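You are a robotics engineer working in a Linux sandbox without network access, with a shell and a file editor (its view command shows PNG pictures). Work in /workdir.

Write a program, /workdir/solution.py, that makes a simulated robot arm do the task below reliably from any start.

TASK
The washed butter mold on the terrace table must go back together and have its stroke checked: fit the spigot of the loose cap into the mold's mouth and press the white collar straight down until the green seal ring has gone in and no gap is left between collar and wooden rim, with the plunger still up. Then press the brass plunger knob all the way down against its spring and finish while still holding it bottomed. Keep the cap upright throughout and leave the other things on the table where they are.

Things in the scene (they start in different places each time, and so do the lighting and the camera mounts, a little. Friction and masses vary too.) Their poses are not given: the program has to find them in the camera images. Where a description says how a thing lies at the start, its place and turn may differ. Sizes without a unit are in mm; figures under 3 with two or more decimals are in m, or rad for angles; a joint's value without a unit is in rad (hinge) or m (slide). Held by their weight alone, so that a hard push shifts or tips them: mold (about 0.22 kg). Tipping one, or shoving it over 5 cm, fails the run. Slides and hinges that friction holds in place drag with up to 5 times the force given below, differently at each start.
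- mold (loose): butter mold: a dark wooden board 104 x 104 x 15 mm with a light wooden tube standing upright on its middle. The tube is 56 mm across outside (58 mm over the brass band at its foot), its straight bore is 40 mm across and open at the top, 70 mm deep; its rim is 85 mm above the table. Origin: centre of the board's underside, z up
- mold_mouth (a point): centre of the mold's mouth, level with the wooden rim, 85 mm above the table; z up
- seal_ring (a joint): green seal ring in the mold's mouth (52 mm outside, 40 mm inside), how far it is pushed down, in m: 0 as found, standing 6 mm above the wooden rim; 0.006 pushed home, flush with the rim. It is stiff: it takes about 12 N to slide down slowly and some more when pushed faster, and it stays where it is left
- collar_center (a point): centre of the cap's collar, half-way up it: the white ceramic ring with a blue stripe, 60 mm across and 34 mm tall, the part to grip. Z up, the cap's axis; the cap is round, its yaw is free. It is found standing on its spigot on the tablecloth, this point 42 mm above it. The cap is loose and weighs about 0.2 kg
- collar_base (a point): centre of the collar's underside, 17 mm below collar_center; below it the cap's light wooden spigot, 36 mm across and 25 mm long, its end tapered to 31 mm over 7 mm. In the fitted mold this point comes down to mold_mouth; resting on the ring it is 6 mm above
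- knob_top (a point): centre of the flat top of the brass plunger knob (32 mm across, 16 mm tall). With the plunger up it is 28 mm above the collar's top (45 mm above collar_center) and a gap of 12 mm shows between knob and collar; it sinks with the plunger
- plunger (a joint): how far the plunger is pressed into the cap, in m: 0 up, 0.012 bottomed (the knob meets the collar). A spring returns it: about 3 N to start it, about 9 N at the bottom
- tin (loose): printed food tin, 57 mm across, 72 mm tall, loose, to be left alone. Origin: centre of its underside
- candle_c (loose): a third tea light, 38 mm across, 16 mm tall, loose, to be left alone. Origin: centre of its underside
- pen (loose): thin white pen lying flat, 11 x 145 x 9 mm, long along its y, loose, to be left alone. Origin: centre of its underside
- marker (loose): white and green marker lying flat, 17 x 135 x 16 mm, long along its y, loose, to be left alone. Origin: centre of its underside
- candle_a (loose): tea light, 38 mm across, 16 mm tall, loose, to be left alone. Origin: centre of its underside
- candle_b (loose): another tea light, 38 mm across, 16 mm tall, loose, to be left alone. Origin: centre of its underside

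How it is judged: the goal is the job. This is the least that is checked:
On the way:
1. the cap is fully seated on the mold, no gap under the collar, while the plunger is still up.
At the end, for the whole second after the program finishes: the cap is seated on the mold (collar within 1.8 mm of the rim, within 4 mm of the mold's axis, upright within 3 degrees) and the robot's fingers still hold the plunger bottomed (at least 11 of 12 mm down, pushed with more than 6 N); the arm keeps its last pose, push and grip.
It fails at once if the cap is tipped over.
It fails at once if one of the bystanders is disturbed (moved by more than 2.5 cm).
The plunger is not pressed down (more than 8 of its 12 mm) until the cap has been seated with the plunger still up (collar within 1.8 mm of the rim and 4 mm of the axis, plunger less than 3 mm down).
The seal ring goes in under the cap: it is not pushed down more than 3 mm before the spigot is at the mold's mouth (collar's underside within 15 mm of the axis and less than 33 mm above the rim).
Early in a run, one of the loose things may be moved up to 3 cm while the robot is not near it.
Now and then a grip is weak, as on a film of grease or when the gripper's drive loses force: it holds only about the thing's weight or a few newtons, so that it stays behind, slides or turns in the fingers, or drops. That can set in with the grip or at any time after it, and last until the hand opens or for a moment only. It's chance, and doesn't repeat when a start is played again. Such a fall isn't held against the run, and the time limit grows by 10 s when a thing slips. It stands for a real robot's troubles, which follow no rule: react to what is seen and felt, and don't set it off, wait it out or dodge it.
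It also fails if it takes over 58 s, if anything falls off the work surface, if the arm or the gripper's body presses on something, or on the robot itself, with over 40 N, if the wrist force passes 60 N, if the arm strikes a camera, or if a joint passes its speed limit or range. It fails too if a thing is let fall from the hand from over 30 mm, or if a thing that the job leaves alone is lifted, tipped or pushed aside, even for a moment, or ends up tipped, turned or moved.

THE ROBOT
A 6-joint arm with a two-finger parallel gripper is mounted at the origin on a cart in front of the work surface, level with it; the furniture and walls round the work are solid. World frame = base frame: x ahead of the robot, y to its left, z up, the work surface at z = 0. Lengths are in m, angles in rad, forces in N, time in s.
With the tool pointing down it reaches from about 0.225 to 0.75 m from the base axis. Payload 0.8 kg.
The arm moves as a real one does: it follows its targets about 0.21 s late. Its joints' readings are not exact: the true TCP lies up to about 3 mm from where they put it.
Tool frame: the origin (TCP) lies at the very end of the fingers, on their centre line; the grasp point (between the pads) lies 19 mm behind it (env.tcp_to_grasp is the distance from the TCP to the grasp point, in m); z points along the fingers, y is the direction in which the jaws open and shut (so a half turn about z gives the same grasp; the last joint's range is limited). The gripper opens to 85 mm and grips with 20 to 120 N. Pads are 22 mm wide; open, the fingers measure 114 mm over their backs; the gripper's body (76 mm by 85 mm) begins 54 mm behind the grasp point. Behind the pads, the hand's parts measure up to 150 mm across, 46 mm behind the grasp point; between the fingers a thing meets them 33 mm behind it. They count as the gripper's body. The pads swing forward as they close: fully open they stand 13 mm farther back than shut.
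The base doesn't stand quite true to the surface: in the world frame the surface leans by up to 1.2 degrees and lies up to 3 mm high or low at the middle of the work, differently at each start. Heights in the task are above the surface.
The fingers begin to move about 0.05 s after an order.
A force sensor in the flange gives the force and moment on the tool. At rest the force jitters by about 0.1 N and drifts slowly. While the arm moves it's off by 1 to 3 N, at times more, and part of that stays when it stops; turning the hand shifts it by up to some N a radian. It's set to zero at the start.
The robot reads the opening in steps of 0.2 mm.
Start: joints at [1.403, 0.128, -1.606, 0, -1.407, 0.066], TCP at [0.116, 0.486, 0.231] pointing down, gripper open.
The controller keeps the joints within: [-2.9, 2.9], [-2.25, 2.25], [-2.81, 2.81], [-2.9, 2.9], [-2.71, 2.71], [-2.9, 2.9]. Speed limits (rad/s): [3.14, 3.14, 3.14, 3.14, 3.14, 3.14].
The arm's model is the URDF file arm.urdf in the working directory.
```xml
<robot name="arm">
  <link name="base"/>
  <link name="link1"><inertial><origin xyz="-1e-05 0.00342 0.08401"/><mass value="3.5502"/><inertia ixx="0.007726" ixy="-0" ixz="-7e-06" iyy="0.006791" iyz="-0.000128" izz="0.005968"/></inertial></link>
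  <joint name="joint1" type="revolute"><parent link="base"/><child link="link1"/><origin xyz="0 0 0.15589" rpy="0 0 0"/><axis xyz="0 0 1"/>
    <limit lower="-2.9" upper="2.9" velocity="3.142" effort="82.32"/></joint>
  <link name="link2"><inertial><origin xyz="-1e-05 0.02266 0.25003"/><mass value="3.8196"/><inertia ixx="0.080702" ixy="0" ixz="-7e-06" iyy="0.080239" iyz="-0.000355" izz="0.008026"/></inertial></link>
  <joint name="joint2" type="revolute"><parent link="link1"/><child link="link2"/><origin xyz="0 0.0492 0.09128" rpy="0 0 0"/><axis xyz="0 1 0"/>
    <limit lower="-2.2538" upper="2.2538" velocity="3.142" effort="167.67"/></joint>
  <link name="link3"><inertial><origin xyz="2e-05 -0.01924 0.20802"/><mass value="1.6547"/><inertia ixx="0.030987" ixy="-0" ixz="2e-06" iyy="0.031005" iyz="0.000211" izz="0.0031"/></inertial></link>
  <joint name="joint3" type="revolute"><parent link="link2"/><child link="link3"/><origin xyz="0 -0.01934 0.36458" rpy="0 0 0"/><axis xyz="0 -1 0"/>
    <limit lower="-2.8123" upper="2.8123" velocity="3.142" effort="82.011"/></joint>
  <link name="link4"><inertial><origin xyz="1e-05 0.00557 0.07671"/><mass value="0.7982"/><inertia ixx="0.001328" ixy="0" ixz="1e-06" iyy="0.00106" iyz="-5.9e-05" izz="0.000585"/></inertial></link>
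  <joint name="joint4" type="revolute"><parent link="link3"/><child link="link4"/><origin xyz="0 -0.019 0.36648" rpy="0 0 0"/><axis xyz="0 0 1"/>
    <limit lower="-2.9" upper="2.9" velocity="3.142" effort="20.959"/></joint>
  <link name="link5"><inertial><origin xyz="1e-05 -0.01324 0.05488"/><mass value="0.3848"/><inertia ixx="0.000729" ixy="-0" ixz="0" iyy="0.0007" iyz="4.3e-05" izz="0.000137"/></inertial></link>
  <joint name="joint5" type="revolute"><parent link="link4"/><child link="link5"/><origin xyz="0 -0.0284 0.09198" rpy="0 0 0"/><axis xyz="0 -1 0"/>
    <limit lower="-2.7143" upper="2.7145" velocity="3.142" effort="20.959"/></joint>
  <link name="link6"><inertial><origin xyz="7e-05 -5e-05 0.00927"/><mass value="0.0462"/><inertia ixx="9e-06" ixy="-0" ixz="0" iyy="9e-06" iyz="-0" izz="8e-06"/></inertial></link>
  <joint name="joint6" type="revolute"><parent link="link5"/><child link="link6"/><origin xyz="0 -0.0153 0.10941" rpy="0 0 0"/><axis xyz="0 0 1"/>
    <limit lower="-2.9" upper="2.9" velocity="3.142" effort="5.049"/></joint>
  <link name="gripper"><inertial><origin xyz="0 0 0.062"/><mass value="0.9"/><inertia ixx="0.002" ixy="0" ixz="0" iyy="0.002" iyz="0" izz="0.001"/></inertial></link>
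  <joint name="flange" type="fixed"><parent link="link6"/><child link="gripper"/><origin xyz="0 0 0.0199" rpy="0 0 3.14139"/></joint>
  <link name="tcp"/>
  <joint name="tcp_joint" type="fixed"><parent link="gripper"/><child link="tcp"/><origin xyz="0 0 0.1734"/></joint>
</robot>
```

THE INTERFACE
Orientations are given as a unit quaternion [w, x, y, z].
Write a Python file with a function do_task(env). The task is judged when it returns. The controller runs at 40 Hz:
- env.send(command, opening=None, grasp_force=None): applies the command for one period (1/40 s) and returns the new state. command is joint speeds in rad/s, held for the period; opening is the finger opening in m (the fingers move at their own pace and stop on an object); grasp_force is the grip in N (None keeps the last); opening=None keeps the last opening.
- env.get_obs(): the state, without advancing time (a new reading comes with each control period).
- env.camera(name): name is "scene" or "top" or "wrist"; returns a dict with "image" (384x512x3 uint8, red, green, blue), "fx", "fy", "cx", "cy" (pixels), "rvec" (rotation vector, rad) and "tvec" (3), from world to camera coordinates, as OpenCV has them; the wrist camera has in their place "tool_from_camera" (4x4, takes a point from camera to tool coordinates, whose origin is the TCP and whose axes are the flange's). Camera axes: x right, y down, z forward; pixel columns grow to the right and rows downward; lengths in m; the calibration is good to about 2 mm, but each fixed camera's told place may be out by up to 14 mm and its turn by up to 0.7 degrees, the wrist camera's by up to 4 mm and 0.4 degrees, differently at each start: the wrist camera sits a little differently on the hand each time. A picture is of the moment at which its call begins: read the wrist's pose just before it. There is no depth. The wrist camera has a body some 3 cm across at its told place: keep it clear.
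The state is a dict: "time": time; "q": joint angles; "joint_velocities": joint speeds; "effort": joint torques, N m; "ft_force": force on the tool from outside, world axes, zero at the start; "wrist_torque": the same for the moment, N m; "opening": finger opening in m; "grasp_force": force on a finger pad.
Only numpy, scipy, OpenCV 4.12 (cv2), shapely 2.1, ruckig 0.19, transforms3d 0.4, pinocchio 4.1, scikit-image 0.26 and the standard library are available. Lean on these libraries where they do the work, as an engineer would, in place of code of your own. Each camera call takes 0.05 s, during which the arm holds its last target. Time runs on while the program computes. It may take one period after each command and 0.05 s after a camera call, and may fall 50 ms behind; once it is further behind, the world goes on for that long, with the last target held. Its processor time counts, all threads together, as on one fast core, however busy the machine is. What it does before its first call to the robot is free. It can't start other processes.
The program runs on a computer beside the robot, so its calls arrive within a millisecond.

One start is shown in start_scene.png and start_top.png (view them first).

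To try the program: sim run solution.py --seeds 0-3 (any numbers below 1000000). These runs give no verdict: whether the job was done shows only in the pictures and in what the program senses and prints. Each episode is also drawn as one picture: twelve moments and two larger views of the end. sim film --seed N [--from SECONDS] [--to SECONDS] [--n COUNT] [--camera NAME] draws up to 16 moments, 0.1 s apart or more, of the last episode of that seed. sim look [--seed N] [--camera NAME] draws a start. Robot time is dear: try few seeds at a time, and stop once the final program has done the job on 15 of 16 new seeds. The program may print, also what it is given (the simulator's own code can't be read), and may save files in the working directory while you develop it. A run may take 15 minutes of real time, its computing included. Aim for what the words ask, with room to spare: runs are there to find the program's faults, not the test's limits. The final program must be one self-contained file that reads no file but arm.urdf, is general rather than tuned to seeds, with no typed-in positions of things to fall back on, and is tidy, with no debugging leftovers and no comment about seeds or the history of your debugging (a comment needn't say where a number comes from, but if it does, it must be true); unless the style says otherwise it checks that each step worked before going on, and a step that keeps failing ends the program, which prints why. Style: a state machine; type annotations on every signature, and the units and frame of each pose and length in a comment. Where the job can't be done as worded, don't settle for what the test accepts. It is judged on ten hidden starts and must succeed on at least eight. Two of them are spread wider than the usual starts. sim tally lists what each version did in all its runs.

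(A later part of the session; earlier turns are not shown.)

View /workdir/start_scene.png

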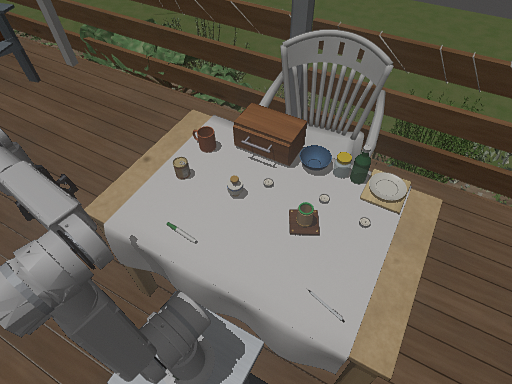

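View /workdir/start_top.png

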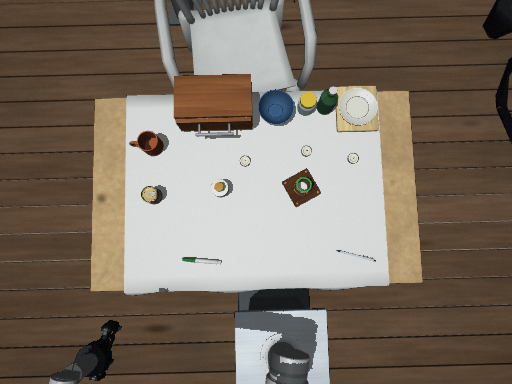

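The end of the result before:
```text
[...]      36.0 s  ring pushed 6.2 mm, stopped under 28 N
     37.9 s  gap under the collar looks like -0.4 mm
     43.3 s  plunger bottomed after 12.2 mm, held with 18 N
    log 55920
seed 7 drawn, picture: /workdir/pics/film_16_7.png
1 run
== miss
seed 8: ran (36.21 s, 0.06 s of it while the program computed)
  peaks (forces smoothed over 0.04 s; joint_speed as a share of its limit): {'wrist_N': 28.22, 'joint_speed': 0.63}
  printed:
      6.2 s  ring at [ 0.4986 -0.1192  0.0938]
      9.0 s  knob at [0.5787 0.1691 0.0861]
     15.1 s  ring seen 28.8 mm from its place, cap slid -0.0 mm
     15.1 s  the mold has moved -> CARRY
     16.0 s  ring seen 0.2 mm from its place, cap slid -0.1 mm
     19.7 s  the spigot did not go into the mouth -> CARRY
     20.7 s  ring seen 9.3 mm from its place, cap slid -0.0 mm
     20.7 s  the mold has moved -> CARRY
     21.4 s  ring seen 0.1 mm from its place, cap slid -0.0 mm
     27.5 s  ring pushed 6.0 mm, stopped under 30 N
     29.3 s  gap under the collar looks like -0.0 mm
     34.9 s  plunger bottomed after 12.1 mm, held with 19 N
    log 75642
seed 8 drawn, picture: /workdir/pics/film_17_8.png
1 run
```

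```bash
cd /workdir; cat solution.py; awk 'length>100' solution.py
```

```text
"""Fit the cap onto the butter mold, seat it by its collar, then hold the plunger bottomed.

Units: m, rad, N, s.  Frames:
  world   the robot's base frame, z up
  tool    origin at the TCP, z along the fingers, y across the jaws, +x toward the wrist camera
  camera  x right, y down, z forward
A "pose" is [x, y, z, yaw]: the TCP in the world frame, the tool pointing straight down and its
x axis turned by yaw from the world's x axis.
"""
from __future__ import annotations

from collections import Counter
from dataclasses import dataclass
from enum import Enum, auto
from typing import Any, Callable

import cv2
import numpy as np
import pinocchio as pin
import ruckig
from scipy.optimize import least_squares
from scipy.spatial import cKDTree
from skimage.measure import find_contours

Array = np.ndarray

# The parts (lengths in m, along the cap's or the mold's axis).
KNOB_HEIGHT = 0.087        # knob top above the spigot's end, plunger up
SPIGOT_LENGTH = 0.025
KNOB_ABOVE_BASE = KNOB_HEIGHT - SPIGOT_LENGTH  # knob top above the collar's underside
RING_HEIGHT = 0.091        # top of the seal ring above the table, as found
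RING_TRAVEL = 0.006
PLUNGER_TRAVEL = 0.012

# The hand (m, N).
OPEN = 0.085
GRIP_OPENING = 0.044       # ordered when gripping: narrower than the collar, wider than the knob
LEAST_HOLD = 0.050         # a smaller opening means that the collar is not between the pads
GRIP_FORCE = 100.0
GRIP_DEPTH = 0.052         # TCP below the knob top while gripping the collar

# Vertical forces (N).
BUMP_FORCE = 7.0           # ends a guarded move
SEAT_FORCES = (28.0, 48.0)  # on the collar: the second only if the ring's whole stroke is not felt
KNOB_FORCE = 17.0          # on the knob, about twice the spring's force at the bottom

# The arm.
PERIOD = 1 / 40            # s
JOINT_SPEED = 2.6          # rad/s, ceiling on any command
REACH = (0.225, 0.75)      # m from the base axis
FAST, GENTLE, SLOW, CREEP = 0.35, 0.20, 0.07, 0.02  # m/s
TRAVEL_Z = 0.19            # m, world: TCP height that clears the loose things and the fitted cap
KNOB_CLEARANCE = 0.018     # m: TCP above the knob top for a close picture
CARRY_CLEARANCE = 0.025    # m: the carried spigot's end above the ring
MOST_TRIES = 5             # entries into any one state


class Failure(Exception):
    """The job cannot go on; the message says why."""


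# ---------------------------------------------------------------------------------------- arm


class Arm:
    """Straight-line motion of the downward-pointing tool, the fingers and the force sensor."""

    def __init__(self, env: Any) -> None:
        self.env = env
        self.model = pin.buildModelFromUrdf("arm.urdf")
        self.data = self.model.createData()
        self.tcp_frame = self.model.getFrameId("tcp")
        self.obs = env.get_obs()
        self.q_target = np.array(self.obs["q"], float)  # rad
        start = self.forward(self.q_target)
        self.pose = np.r_[start[:3, 3], np.arctan2(start[1, 0], start[0, 0])]  # target pose
        self.force_zero = np.zeros(3)  # N, world

    def forward(self, q: Array) -> Array:
        """world_from_tool (4x4, m) at joint angles q (rad)."""
        pin.framesForwardKinematics(self.model, self.data, np.asarray(q, float))
        return self.data.oMf[self.tcp_frame].homogeneous.copy()

    def inverse(self, pose: Array) -> Array:
        """Joint angles (rad) for a pose close to the present target."""
        c, s = np.cos(pose[3]), np.sin(pose[3])
        turn = np.array([[c, s, 0], [s, -c, 0], [0, 0, -1.0]])
        q = self.q_target.copy()
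        for _ in range(2):
            now = self.forward(q)
            error = np.r_[pose[:3] - now[:3, 3], pin.log3(turn @ now[:3, :3].T)]
            jacobian = pin.computeFrameJacobian(
                self.model, self.data, q, self.tcp_frame, pin.LOCAL_WORLD_ALIGNED)
            q += np.linalg.solve(jacobian, error)
        return q

    def tcp(self) -> Array:
        """Measured TCP position (m, world)."""
        return self.forward(self.obs["q"])[:3, 3]

    def force(self) -> Array:
        """Force on the tool (N, world) since the last tare."""
        return self.obs["ft_force"] - self.force_zero

    def bumped(self) -> bool:
        return bool(self.force()[2] > BUMP_FORCE)

    def holding(self) -> bool:
        return bool(LEAST_HOLD < self.obs["opening"] < OPEN - 0.02)

    def holding_firmly(self) -> bool:
        return self.holding() and self.obs["grasp_force"] > GRIP_FORCE / 2

    def tare(self) -> None:
        """Take the present force as zero."""
        readings = []
        for _ in range(4):
            self.wait(PERIOD)
            readings.append(self.obs["ft_force"])
        self.force_zero = np.mean(readings, axis=0)

    def wait(self, seconds: float) -> None:
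        for _ in range(round(seconds / PERIOD)):
            self.obs = self.env.send(np.zeros(6))

    def settle(self) -> None:
        """Wait until the arm has caught up with its target."""
        for _ in range(40):
            self.wait(PERIOD)
            if (np.abs(self.obs["joint_velocities"]).max() < 0.012
                    and np.abs(self.obs["q"] - self.q_target).max() < 0.005):
                return

    def step(self, pose: Array) -> None:
        """Advance the target to a nearby pose: in one period, or more if a joint needs them."""
        q = self.inverse(pose)
        if np.any(np.abs(q) > self.model.upperPositionLimit - 0.05):
            raise Failure(f"pose {pose.round(3)} is out of the arm's range")
        periods = int(np.abs(q - self.q_target).max() / (JOINT_SPEED * PERIOD)) + 1
        for _ in range(periods):
            self.obs = self.env.send((q - self.q_target) / (periods * PERIOD))
        self.q_target, self.pose = q, pose.copy()

    def move(self, position: Array, yaw: float | None = None, speed: float = FAST,
             settle: bool = True, stop: Callable[[], bool] | None = None) -> bool:
        """Go straight to position (m, world) and yaw (rad); False if stop() ended the move."""
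        goal = np.r_[position, self.pose[3] if yaw is None else yaw]
        planner, request = ruckig.Ruckig(4), ruckig.InputParameter(4)
        path = ruckig.Trajectory(4)
        request.current_position, request.target_position = list(self.pose), list(goal)
        request.max_velocity = [speed] * 3 + [2.0]
        request.max_acceleration = [4 * speed] * 3 + [7.0]
        request.max_jerk = [40 * speed] * 3 + [60.0]
        request.synchronization = ruckig.Synchronization.Phase
        planner.calculate(request, path)
        for t in np.arange(PERIOD, path.duration + PERIOD, PERIOD):
            self.step(np.array(path.at_time(min(t, path.duration))[0]))
            if stop is not None and stop():
                self.relax()
                return False
        if settle:
            self.settle()
        return stop is None or not stop()

    def move_z(self, z: float, speed: float = FAST, settle: bool = True,
               stop: Callable[[], bool] | None = None) -> bool:
        """Go straight up or down to height z (m, world)."""
        return self.move(np.r_[self.pose[:2], z], None, speed, settle, stop)

    def relax(self) -> None:
        """Bring the target back to where the tool is, which brakes it and ends any push."""
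        start, goal = self.pose.copy(), np.r_[self.tcp(), self.pose[3]]
        for share in np.linspace(0, 1, 7)[1:]:
            self.step(start + share * (goal - start))
        self.settle()

    def press(self, force: float, floor: float, resisted_below: float = -np.inf) -> float | None:
        """Push down until the tool stands still under `force` (N), and keep pushing.

        Returns the stroke (m) made under load.  Returns None if the TCP sinks to floor, meets
        little resistance under resisted_below (both m, world z), or never comes to rest.
        The target gives way to sideways forces.
        """
        heights, loads = [], []
        touch_z = self.tcp()[2]  # m, world: the lowest height reached without load
        for _ in range(round(9.0 / PERIOD)):
            felt, z = self.force(), self.tcp()[2]
            heights.append(z)
            loads.append(felt[2])
            if z < floor or (z < resisted_below and max(loads[-8:]) < BUMP_FORCE):
                return None
            if np.mean(loads[-3:]) < 2.5:
                touch_z = min(touch_z, z)
            if len(loads) >= 10 and min(loads[-10:]) > force - 2 and np.ptp(heights[-10:]) < 0.00015:
                return float(touch_z - z)
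            velocity = np.zeros(4)  # m/s, world; yaw stays
            if felt[2] < force:
                velocity[2] = -np.clip(0.0005 * (force - felt[2]), 0.0015, 0.007)
            if felt[2] > BUMP_FORCE:
                velocity[:2] = 0.0005 * (felt[:2] - np.clip(felt[:2], -1.0, 1.0))
            self.step(self.pose + velocity * PERIOD)
        return None

    def fingers(self, opening: float) -> None:
        """Order an opening (m) and wait until the fingers have stopped."""
        self.obs = self.env.send(np.zeros(6), opening=opening, grasp_force=GRIP_FORCE)
        seen = []
        while len(seen) < 50 and (len(seen) < 7 or np.ptp(seen[-4:]) > 0.0003):
            self.wait(PERIOD)
            seen.append(self.obs["opening"])

    def picture(self) -> Picture:
        """A wrist camera picture with the hand's place at that moment."""
        self.obs = self.env.get_obs()
        world_from_tool = self.forward(self.obs["q"])
        return Picture(self.env.camera("wrist"), world_from_tool)


# ------------------------------------------------------------------------------------- vision


def brassiness(rgb: Array) -> Array:
    return np.minimum(rgb[..., 0], 1.3 * rgb[..., 1]) - rgb[..., 2]


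def greenness(rgb: Array) -> Array:
    return rgb[..., 1] - np.maximum(rgb[..., 0], rgb[..., 2])


@dataclass(frozen=True)
class Disc:
    """A coloured upright cylinder as it shows in pictures; its place is its top's centre."""

    colour: Callable[[Array], Array]
    radius: float  # m
    side: float    # m, height of the side that adds to its outline


KNOB = Disc(brassiness, 0.0157, 0.0086)
RING = Disc(greenness, 0.0258, 0.0047)


@dataclass
class Picture:
    shot: dict
    world_from_tool: Array  # 4x4, m


@dataclass
class Sighting:
    disc: Disc
    picture: Picture
    rays: Array   # n x 3, camera frame: directions to the disc's outline
    place: Array  # m, world


class TableMap:
    """A fixed camera's picture, projected onto the level of the knob and the ring."""

    CELL = 0.003  # m

    def __init__(self, shot: dict) -> None:
        self.origin = np.array([0.10, -0.66])  # m, world x and y of the first cell
        self.xy = self.origin + np.moveaxis(np.mgrid[:250, :440], 0, -1) * self.CELL  # m, world
        level = np.full(self.xy.shape[:2], (KNOB_HEIGHT + RING_HEIGHT) / 2)
        turn = cv2.Rodrigues(np.array(shot["rvec"], float))[0]
        seen = np.dstack([self.xy, level]) @ turn.T + shot["tvec"]  # m, camera
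        pixels = seen[..., :2] / seen[..., 2:] * [shot["fx"], shot["fy"]] + [shot["cx"], shot["cy"]]
        rgb = cv2.remap(shot["image"], pixels.astype(np.float32), None, cv2.INTER_LINEAR)
        radius = np.linalg.norm(self.xy, axis=2)
        self.reachable = (radius > REACH[0]) & (radius < REACH[1])
        bright = rgb[self.reachable]
        bright = bright[bright[:, 2] >= np.median(bright[:, 2])]
        self.rgb = (rgb / np.median(bright, axis=0)).astype(np.float32)  # the cloth becomes 1, 1, 1

    def sector_means(self, value: Array, inner: float, outer: float, count: int) -> Array:
        """Means of value over the sectors of an annulus (radii in m) round every cell."""
        half = int(outer / self.CELL) + 1
        x, y = np.mgrid[-half:half + 1, -half:half + 1] * self.CELL
        annulus = (np.hypot(x, y) >= inner) & (np.hypot(x, y) <= outer)
        sector = (np.arctan2(y, x) / (2 * np.pi) % 1 * count).astype(int)
        masks = [(annulus & (sector == i)).astype(np.float32) for i in range(count)]
        return np.array([cv2.filter2D(value, -1, mask / mask.sum()) for mask in masks])

    def best(self, score: Array, least: float) -> Array | None:
        """World x, y (m) of the best score within reach, if it is at least `least`."""
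        cell = np.unravel_index(np.argmax(score * self.reachable), score.shape)
        return self.xy[cell] if score[cell] >= least else None

    def cap(self) -> Array | None:
        """World x, y (m) of a yellow dot with nothing yellow round it."""
        yellow = np.minimum(self.rgb[..., 0], self.rgb[..., 1]) - self.rgb[..., 2]
        dot = self.sector_means(yellow, 0.0, 0.013, 4).min(axis=0)
        surround = self.sector_means(yellow, 0.021, 0.028, 6).max(axis=0)
        return self.best(dot - np.maximum(surround, 0), 0.11)

    def mold(self) -> Array | None:
        """World x, y (m) of a green ring with no green inside or outside it."""
        red, green, blue = np.moveaxis(self.rgb, -1, 0)
        value = np.maximum(green - (red + blue) / 2, 0) * (green > red)
        ring = np.sort(self.sector_means(value, 0.019, 0.027, 8), axis=0)[1]
        rest = self.sector_means(value, 0.0, 0.012, 1) + self.sector_means(value, 0.032, 0.040, 1)
        return self.best(ring - rest[0], 0.04)

    def free_yaw(self, xy: Array) -> float:
        """Tool yaw (rad) that keeps the open hand clear of the coloured things round xy (m, world)."""
        coloured = np.ptp(self.rgb, axis=2) / (self.rgb.max(axis=2) + 0.1) > 0.25
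        coloured &= np.linalg.norm(self.xy - xy, axis=2) > 0.045
        things = cKDTree(self.xy[cv2.medianBlur(coloured.astype(np.uint8), 5) > 0])
        twists = np.radians(np.arange(-90, 91, 10))
        scores = []
        for twist in twists:
            yaw = azimuth(xy) + twist
            jaws = xy + np.outer([-0.06, -0.04, 0.04, 0.06], heading(yaw + np.pi / 2))
            jaw_room = min(things.query(jaws)[0].min(), 0.07)
            camera_room = min(things.query(xy + 0.075 * heading(yaw))[0], 0.05)
            scores.append(jaw_room + 0.3 * camera_room - 0.004 * abs(twist))
        return float(azimuth(xy) + twists[np.argmax(scores)])


def azimuth(point: Array) -> float:
    """Bearing (rad) of a world point from the base axis."""
    return float(np.arctan2(point[1], point[0]))


def heading(yaw: float) -> Array:
    """Horizontal unit vector (world x, y) at yaw (rad)."""
    return np.array([np.cos(yaw), np.sin(yaw)])


def outline_error(disc: Disc, world_from_camera: Array, rays: Array, place: Array) -> Array:
    """By how much (m) each ray (camera frame) misses the outline of a disc at place (m, world)."""
    direction = rays @ world_from_camera[:3, :3].T
    slope = direction[:, :2] / -direction[:, 2:]
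    offset = world_from_camera[:3, 3] - place
    drop = np.clip(-(slope @ offset[:2]) / ((slope ** 2).sum(axis=1) + 1e-12),
                   offset[2], offset[2] + disc.side)
    return np.linalg.norm(offset[:2] + slope * drop[:, None], axis=1) - disc.radius
< truncated lines 339-431 >
# ---------------------------------------------------------------------------------------- job


class State(Enum):
    SURVEY = auto()
    MEASURE_MOLD = auto()
    FIND_CAP = auto()
    GRIP = auto()
    LIFT = auto()
    CARRY = auto()
    SET_DOWN = auto()
    AIM = auto()
    INSERT = auto()
    SEAT = auto()
    CHECK_SEAT = auto()
    PRESS_KNOB = auto()
    DONE = auto()


class Job:
    """The state machine: each state's method does one step, checks it and names the next state."""

    def __init__(self, env: Any) -> None:
        self.env = env
        self.arm = Arm(env)
        self.eye = WristEye()
        self.park = self.arm.pose.copy()  # pose that leaves the fixed cameras' view free
        self.tries: Counter[State] = Counter()
        self.trouble = "no fault was noted"
        self.surveys_in_vain = 0
        self.mold_measured = False
        self.stroke_felt = False
        self.ring = np.full(3, np.nan)     # m, world: centre of the seal ring's top as found
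        self.knob = np.full(3, np.nan)     # m, world: knob top where the cap last stood
        self.gripped = np.full(3, np.nan)  # m, tool: knob top just after gripping
        self.held = np.full(3, np.nan)     # m, tool: knob top as last seen in the hand
        self.twist = 0.0                   # rad: the tool's yaw less the bearing of its goal

    def run(self) -> None:
        steps = {
            State.SURVEY: self.survey, State.MEASURE_MOLD: self.measure_mold,
            State.FIND_CAP: self.find_cap, State.GRIP: self.grip, State.LIFT: self.lift,
            State.CARRY: self.carry, State.SET_DOWN: self.set_down, State.AIM: self.aim,
            State.INSERT: self.insert, State.SEAT: self.seat, State.CHECK_SEAT: self.check_seat,
            State.PRESS_KNOB: self.press_knob,
        }
        state = State.SURVEY
        while state is not State.DONE:
            self.tries[state] += 1
            if self.tries[state] > MOST_TRIES:
                raise Failure(f"{state.name} was tried {MOST_TRIES} times; last: {self.trouble}")
            state = steps[state]()

    # Helpers

    def note(self, text: str) -> None:
        print(f"{self.arm.obs['time']:5.1f} s  {text}")

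    def recover(self, trouble: str, state: State) -> State:
        self.trouble = trouble
        self.note(f"{trouble} -> {state.name}")
        return state

    def yaw_at(self, place: Array) -> float:
        """Tool yaw (rad) for handling the cap at place (m, world)."""
        return azimuth(place) + self.twist

    def on_mold(self, knob: Array) -> bool:
        """Whether a knob top (m, world) belongs to a cap whose spigot is well inside the mold."""
        offset = knob - self.ring
        return bool(np.linalg.norm(offset[:2]) < 0.008 and abs(offset[2] - KNOB_ABOVE_BASE) < 0.013)

    def touch_height(self) -> float:
        """TCP height (m, world) at which the held collar meets the ring as found."""
        return float(self.ring[2] + KNOB_ABOVE_BASE + self.held[2])

    def carry_height(self) -> float:
        """TCP height (m, world) at which the held cap passes over the mold."""
        return self.touch_height() + SPIGOT_LENGTH + CARRY_CLEARANCE

    def see_held(self, picture: Picture) -> bool:
        """Update the knob's place in the hand from a picture; False if it is not there."""
        guess = picture.world_from_tool @ np.r_[self.held + [0, 0, 0.003], 1]
        sighting = self.eye.find(KNOB, picture, guess[:3], 0.025, height_doubt=0.008)
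        if sighting is None or not self.arm.holding():
            return False
        self.held = np.linalg.solve(picture.world_from_tool, np.r_[sighting.place, 1])[:3]
        return True

    def see_knob(self, within: float) -> bool:
        """Update the standing cap's place from a new picture, searching `within` (m) of it."""
        sighting = self.eye.find(KNOB, self.arm.picture(), self.knob, within, height_doubt=0.006)
        if sighting is not None:
            self.knob = sighting.place
        return sighting is not None

    def let_go(self) -> None:
        """Open the hand round the standing cap and rise clear of its knob."""
        self.arm.relax()
        self.knob = self.arm.tcp() - [0, 0, self.held[2]]
        self.arm.fingers(OPEN)
        self.arm.move_z(self.knob[2] + KNOB_CLEARANCE, GENTLE)

    # States

    def survey(self) -> State:
        """Find the cap and the mold roughly, with the fixed cameras in turn."""
        if not np.allclose(self.arm.pose, self.park):
            self.arm.fingers(OPEN)
            self.arm.move_z(self.park[2], GENTLE, settle=False)
            self.arm.move(self.park[:3], self.park[3])
        table = TableMap(self.env.camera(("top", "scene")[self.surveys_in_vain % 2]))
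        self.surveys_in_vain += 1
        cap = table.cap()
        if cap is None:
            return self.recover("no upright cap is in sight", State.SURVEY)
        self.knob = np.r_[cap, KNOB_HEIGHT]
        self.twist = table.free_yaw(cap) - azimuth(cap)
        if self.mold_measured:
            return State.FIND_CAP
        mold = table.mold()
        if mold is None:
            return self.recover("the mold is not in sight", State.SURVEY)
        self.ring = np.r_[mold, RING_HEIGHT]
        return State.MEASURE_MOLD

    def measure_mold(self) -> State:
        """Picture the ring from opposite sides, which fixes both it and the camera's mount."""
        side = np.pi / 2 if self.twist < 0 else -np.pi / 2
        sightings = []
        # Twist (rad), TCP ahead of the ring along the tool's x (m), TCP above the ring (m).
        for twist, ahead, above in ((side, 0.0, 0.09), (side, -0.04, 0.03), (-side, 0.01, 0.03)):
            yaw = azimuth(self.ring) + twist
            self.arm.move(self.ring + np.r_[ahead * heading(yaw), above], yaw)
            sighting = self.eye.find(RING, self.arm.picture(), self.ring, 0.09, height_doubt=0.006)
            if sighting is None:
                return self.recover("the ring is not where it was expected", State.SURVEY)
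            shift = np.linalg.norm((sighting.place - self.ring)[:2])
            self.ring = sighting.place
            sightings.append(sighting)
            if len(sightings) == 2 and shift > 0.004:
                return self.recover("the mold moved between pictures", State.MEASURE_MOLD)
        ring = self.eye.calibrate(sightings)
        if ring is None:
            return self.recover("the pictures of the ring disagree", State.MEASURE_MOLD)
        self.ring, self.mold_measured = ring, True
        self.note(f"ring at {self.ring.round(4)}")
        return State.FIND_CAP

    def find_cap(self) -> State:
        """Look for the cap from above, on the table or in the mold, and go down to it."""
        self.arm.move(np.r_[self.knob[:2], TRAVEL_Z], self.yaw_at(self.knob))
        if not self.see_knob(0.09):
            self.knob = self.ring + [0, 0, KNOB_ABOVE_BASE]
            if not self.see_knob(0.04):
                return self.recover("no upright cap is where it was expected", State.SURVEY)
        self.surveys_in_vain = 0
        self.arm.move(self.knob + [0, 0, KNOB_CLEARANCE], speed=GENTLE)
        return State.GRIP

    def grip(self) -> State:
        """From just above the knob, centre on the cap and take it by the collar."""
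        arm = self.arm
        if not self.see_knob(0.04):
            return self.recover("the knob is not under the hand", State.SURVEY)
        self.note(f"knob at {self.knob.round(4)}")
        arm.tare()
        arm.move(self.knob + [0, 0, 0.010], speed=GENTLE, settle=False)
        if not arm.move_z(self.knob[2] - GRIP_DEPTH, SLOW, stop=arm.bumped):
            arm.move_z(self.knob[2] + KNOB_CLEARANCE, GENTLE)
            return self.recover("the hand met something on its way down", State.GRIP)
        arm.tare()
        arm.fingers(GRIP_OPENING)
        self.held = np.array([0, 0, -GRIP_DEPTH])
        if not self.see_held(arm.picture()) or np.any(np.abs(self.held[:2]) > [0.004, 0.008]):
            self.let_go()
            return self.recover("the collar is not centred between the pads", State.GRIP)
        # The jaws centre the cap, so a seeming offset across them is the camera's.
        self.eye.mount_error[1] -= self.held[1]
        self.held[1] = 0.0
        self.gripped = self.held
        return State.SEAT if self.on_mold(self.knob) else State.LIFT

    def lift(self) -> State:
        """Raise the cap a little, see that it has come along, then raise it to carrying height."""
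        arm = self.arm
        arm.move_z(arm.pose[2] + 0.010, SLOW)
        if not self.see_held(arm.picture()) or np.linalg.norm(self.held - self.gripped) > 0.002:
            return self.recover("the cap slipped on lifting", State.SET_DOWN)
        if not (arm.holding_firmly() and arm.move_z(self.carry_height(), GENTLE, settle=False,
                                                    stop=lambda: not arm.holding_firmly())):
            return self.recover("the grip went weak on lifting", State.SET_DOWN)
        return State.CARRY

    def set_down(self) -> State:
        """Stand the cap where it was picked up, so as to grip it anew."""
        arm = self.arm
        if not arm.holding():
            return self.recover("the cap left the hand", State.SURVEY)
        if not arm.move(np.r_[self.knob[:2], arm.pose[2]], self.yaw_at(self.knob), GENTLE,
                        stop=lambda: not arm.holding()):
            return self.recover("the cap fell on the way back", State.SURVEY)
        self.see_held(arm.picture())
        arm.tare()
        stand_z = self.knob[2] + self.held[2]  # m, world: TCP height with the spigot on the table
        if arm.move_z(min(arm.pose[2], stand_z + 0.008), SLOW, settle=False, stop=arm.bumped):
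            arm.move_z(stand_z - 0.002, CREEP, stop=arm.bumped)
        self.see_held(arm.picture())
        self.let_go()
        return State.GRIP if self.mold_measured else State.SURVEY

    def carry(self) -> State:
        """Bring the cap beside the mold, where the camera sees the ring past the collar."""
        arm, yaw = self.arm, self.yaw_at(self.ring)
        beside = np.r_[self.ring[:2] - 0.065 * heading(yaw), self.carry_height()]
        if not arm.move(beside, yaw, GENTLE, stop=lambda: not arm.holding()):
            return self.recover("the cap fell while being carried", State.SURVEY)
        return State.AIM

    def aim(self) -> State:
        """Check how the cap sits in the hand and whether the mold is still in its place."""
        picture = self.arm.picture()
        if not self.see_held(picture) or np.linalg.norm((self.held - self.gripped)[:2]) > 0.003:
            return self.recover("the cap turned or slipped in the fingers", State.SET_DOWN)
        sighting = self.eye.find(RING, picture, self.ring, 0.06)
        if sighting is None:
            self.mold_measured = False
            return self.recover("the ring is out of sight", State.SET_DOWN)
        shift = np.linalg.norm((sighting.place - self.ring)[:2])
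        self.note(f"ring seen {shift * 1e3:.1f} mm from its place, "
                  f"cap slid {(self.held - self.gripped)[2] * 1e3:.1f} mm")
        self.ring[2] = sighting.place[2]
        if shift > 0.002:
            self.ring = sighting.place
        if shift > 0.008:
            return self.recover("the mold has moved", State.CARRY)
        return State.INSERT

    def insert(self) -> State:
        """Lower the spigot into the mouth until the collar is just above the ring."""
        arm = self.arm
        mouth_z = self.touch_height() + SPIGOT_LENGTH  # m, world: TCP as the spigot's end enters
        if not arm.move(np.r_[self.ring[:2], self.carry_height()], speed=GENTLE,
                        stop=lambda: not arm.holding()):
            return self.recover("the cap fell beside the mold", State.SURVEY)
        arm.tare()
        if arm.move_z(mouth_z + 0.006, SLOW, settle=False, stop=arm.bumped):
            arm.move_z(self.touch_height() + 0.004, CREEP, stop=arm.bumped)
        if not arm.holding():
            return self.recover("the cap left the hand over the mold", State.SURVEY)
        if not (self.see_held(arm.picture()) and self.on_mold(arm.tcp() - [0, 0, self.held[2]])):
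            arm.move_z(self.carry_height(), SLOW)
            return self.recover("the spigot did not go into the mouth", State.CARRY)
        return State.SEAT

    def seat(self) -> State:
        """Push the gripped collar down until the ring is in and the collar stops on the rim."""
        arm = self.arm
        touch_z = min(self.touch_height(), arm.tcp()[2])  # m, world
        stroke, before = 0.0, self.held
        for force in SEAT_FORCES:
            travel = arm.press(force, touch_z - RING_TRAVEL - 0.007, touch_z - 0.005)
            if travel is None or not self.see_held(arm.picture()):
                self.see_held(arm.picture())
                self.let_go()
                return self.recover("the fingers slid down the collar", State.GRIP)
            stroke += travel
            pushed = stroke - abs(before[2] - self.held[2])
            self.note(f"ring pushed {pushed * 1e3:.1f} mm, stopped under {arm.force()[2]:.0f} N")
            self.stroke_felt = pushed > RING_TRAVEL - 0.001
            if self.stroke_felt:
                break
        self.let_go()
        return State.CHECK_SEAT

    def check_seat(self) -> State:
        """See that the released cap stands on the mold's axis, at the seated height."""
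        if not self.see_knob(0.03) or not self.on_mold(self.knob):
            return self.recover("the cap is not on the mold", State.SURVEY)
        gap = self.knob[2] - KNOB_ABOVE_BASE - (self.ring[2] - RING_TRAVEL)
        self.note(f"gap under the collar looks like {gap * 1e3:.1f} mm")
        if gap > RING_TRAVEL * (0.8 if self.stroke_felt else 0.5):
            return self.recover("a gap is left under the collar", State.GRIP)
        return State.PRESS_KNOB

    def press_knob(self) -> State:
        """Bottom the plunger with the shut fingertips and keep pushing."""
        arm = self.arm
        arm.fingers(0.0)
        arm.move(self.knob + [0, 0, 0.007], speed=SLOW)
        arm.tare()
        stroke = arm.press(KNOB_FORCE, self.knob[2] - PLUNGER_TRAVEL - 0.010)
        if stroke is None or stroke < PLUNGER_TRAVEL - 0.003:
            arm.move_z(self.knob[2] + KNOB_CLEARANCE, SLOW)
            arm.fingers(OPEN)
            return self.recover("the plunger's stroke was not felt", State.CHECK_SEAT)
        self.note(f"plunger bottomed after {stroke * 1e3:.1f} mm, "
                  f"held with {arm.force()[2]:.0f} N")
        return State.DONE


def do_task(env: Any) -> None:
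    try:
        Job(env).run()
    except Failure as failure:
        print(f"Stopped: {failure}")
            if len(loads) >= 10 and min(loads[-10:]) > force - 2 and np.ptp(heights[-10:]) < 0.00015:
        """Tool yaw (rad) that keeps the open hand clear of the coloured things round xy (m, world)."""
```

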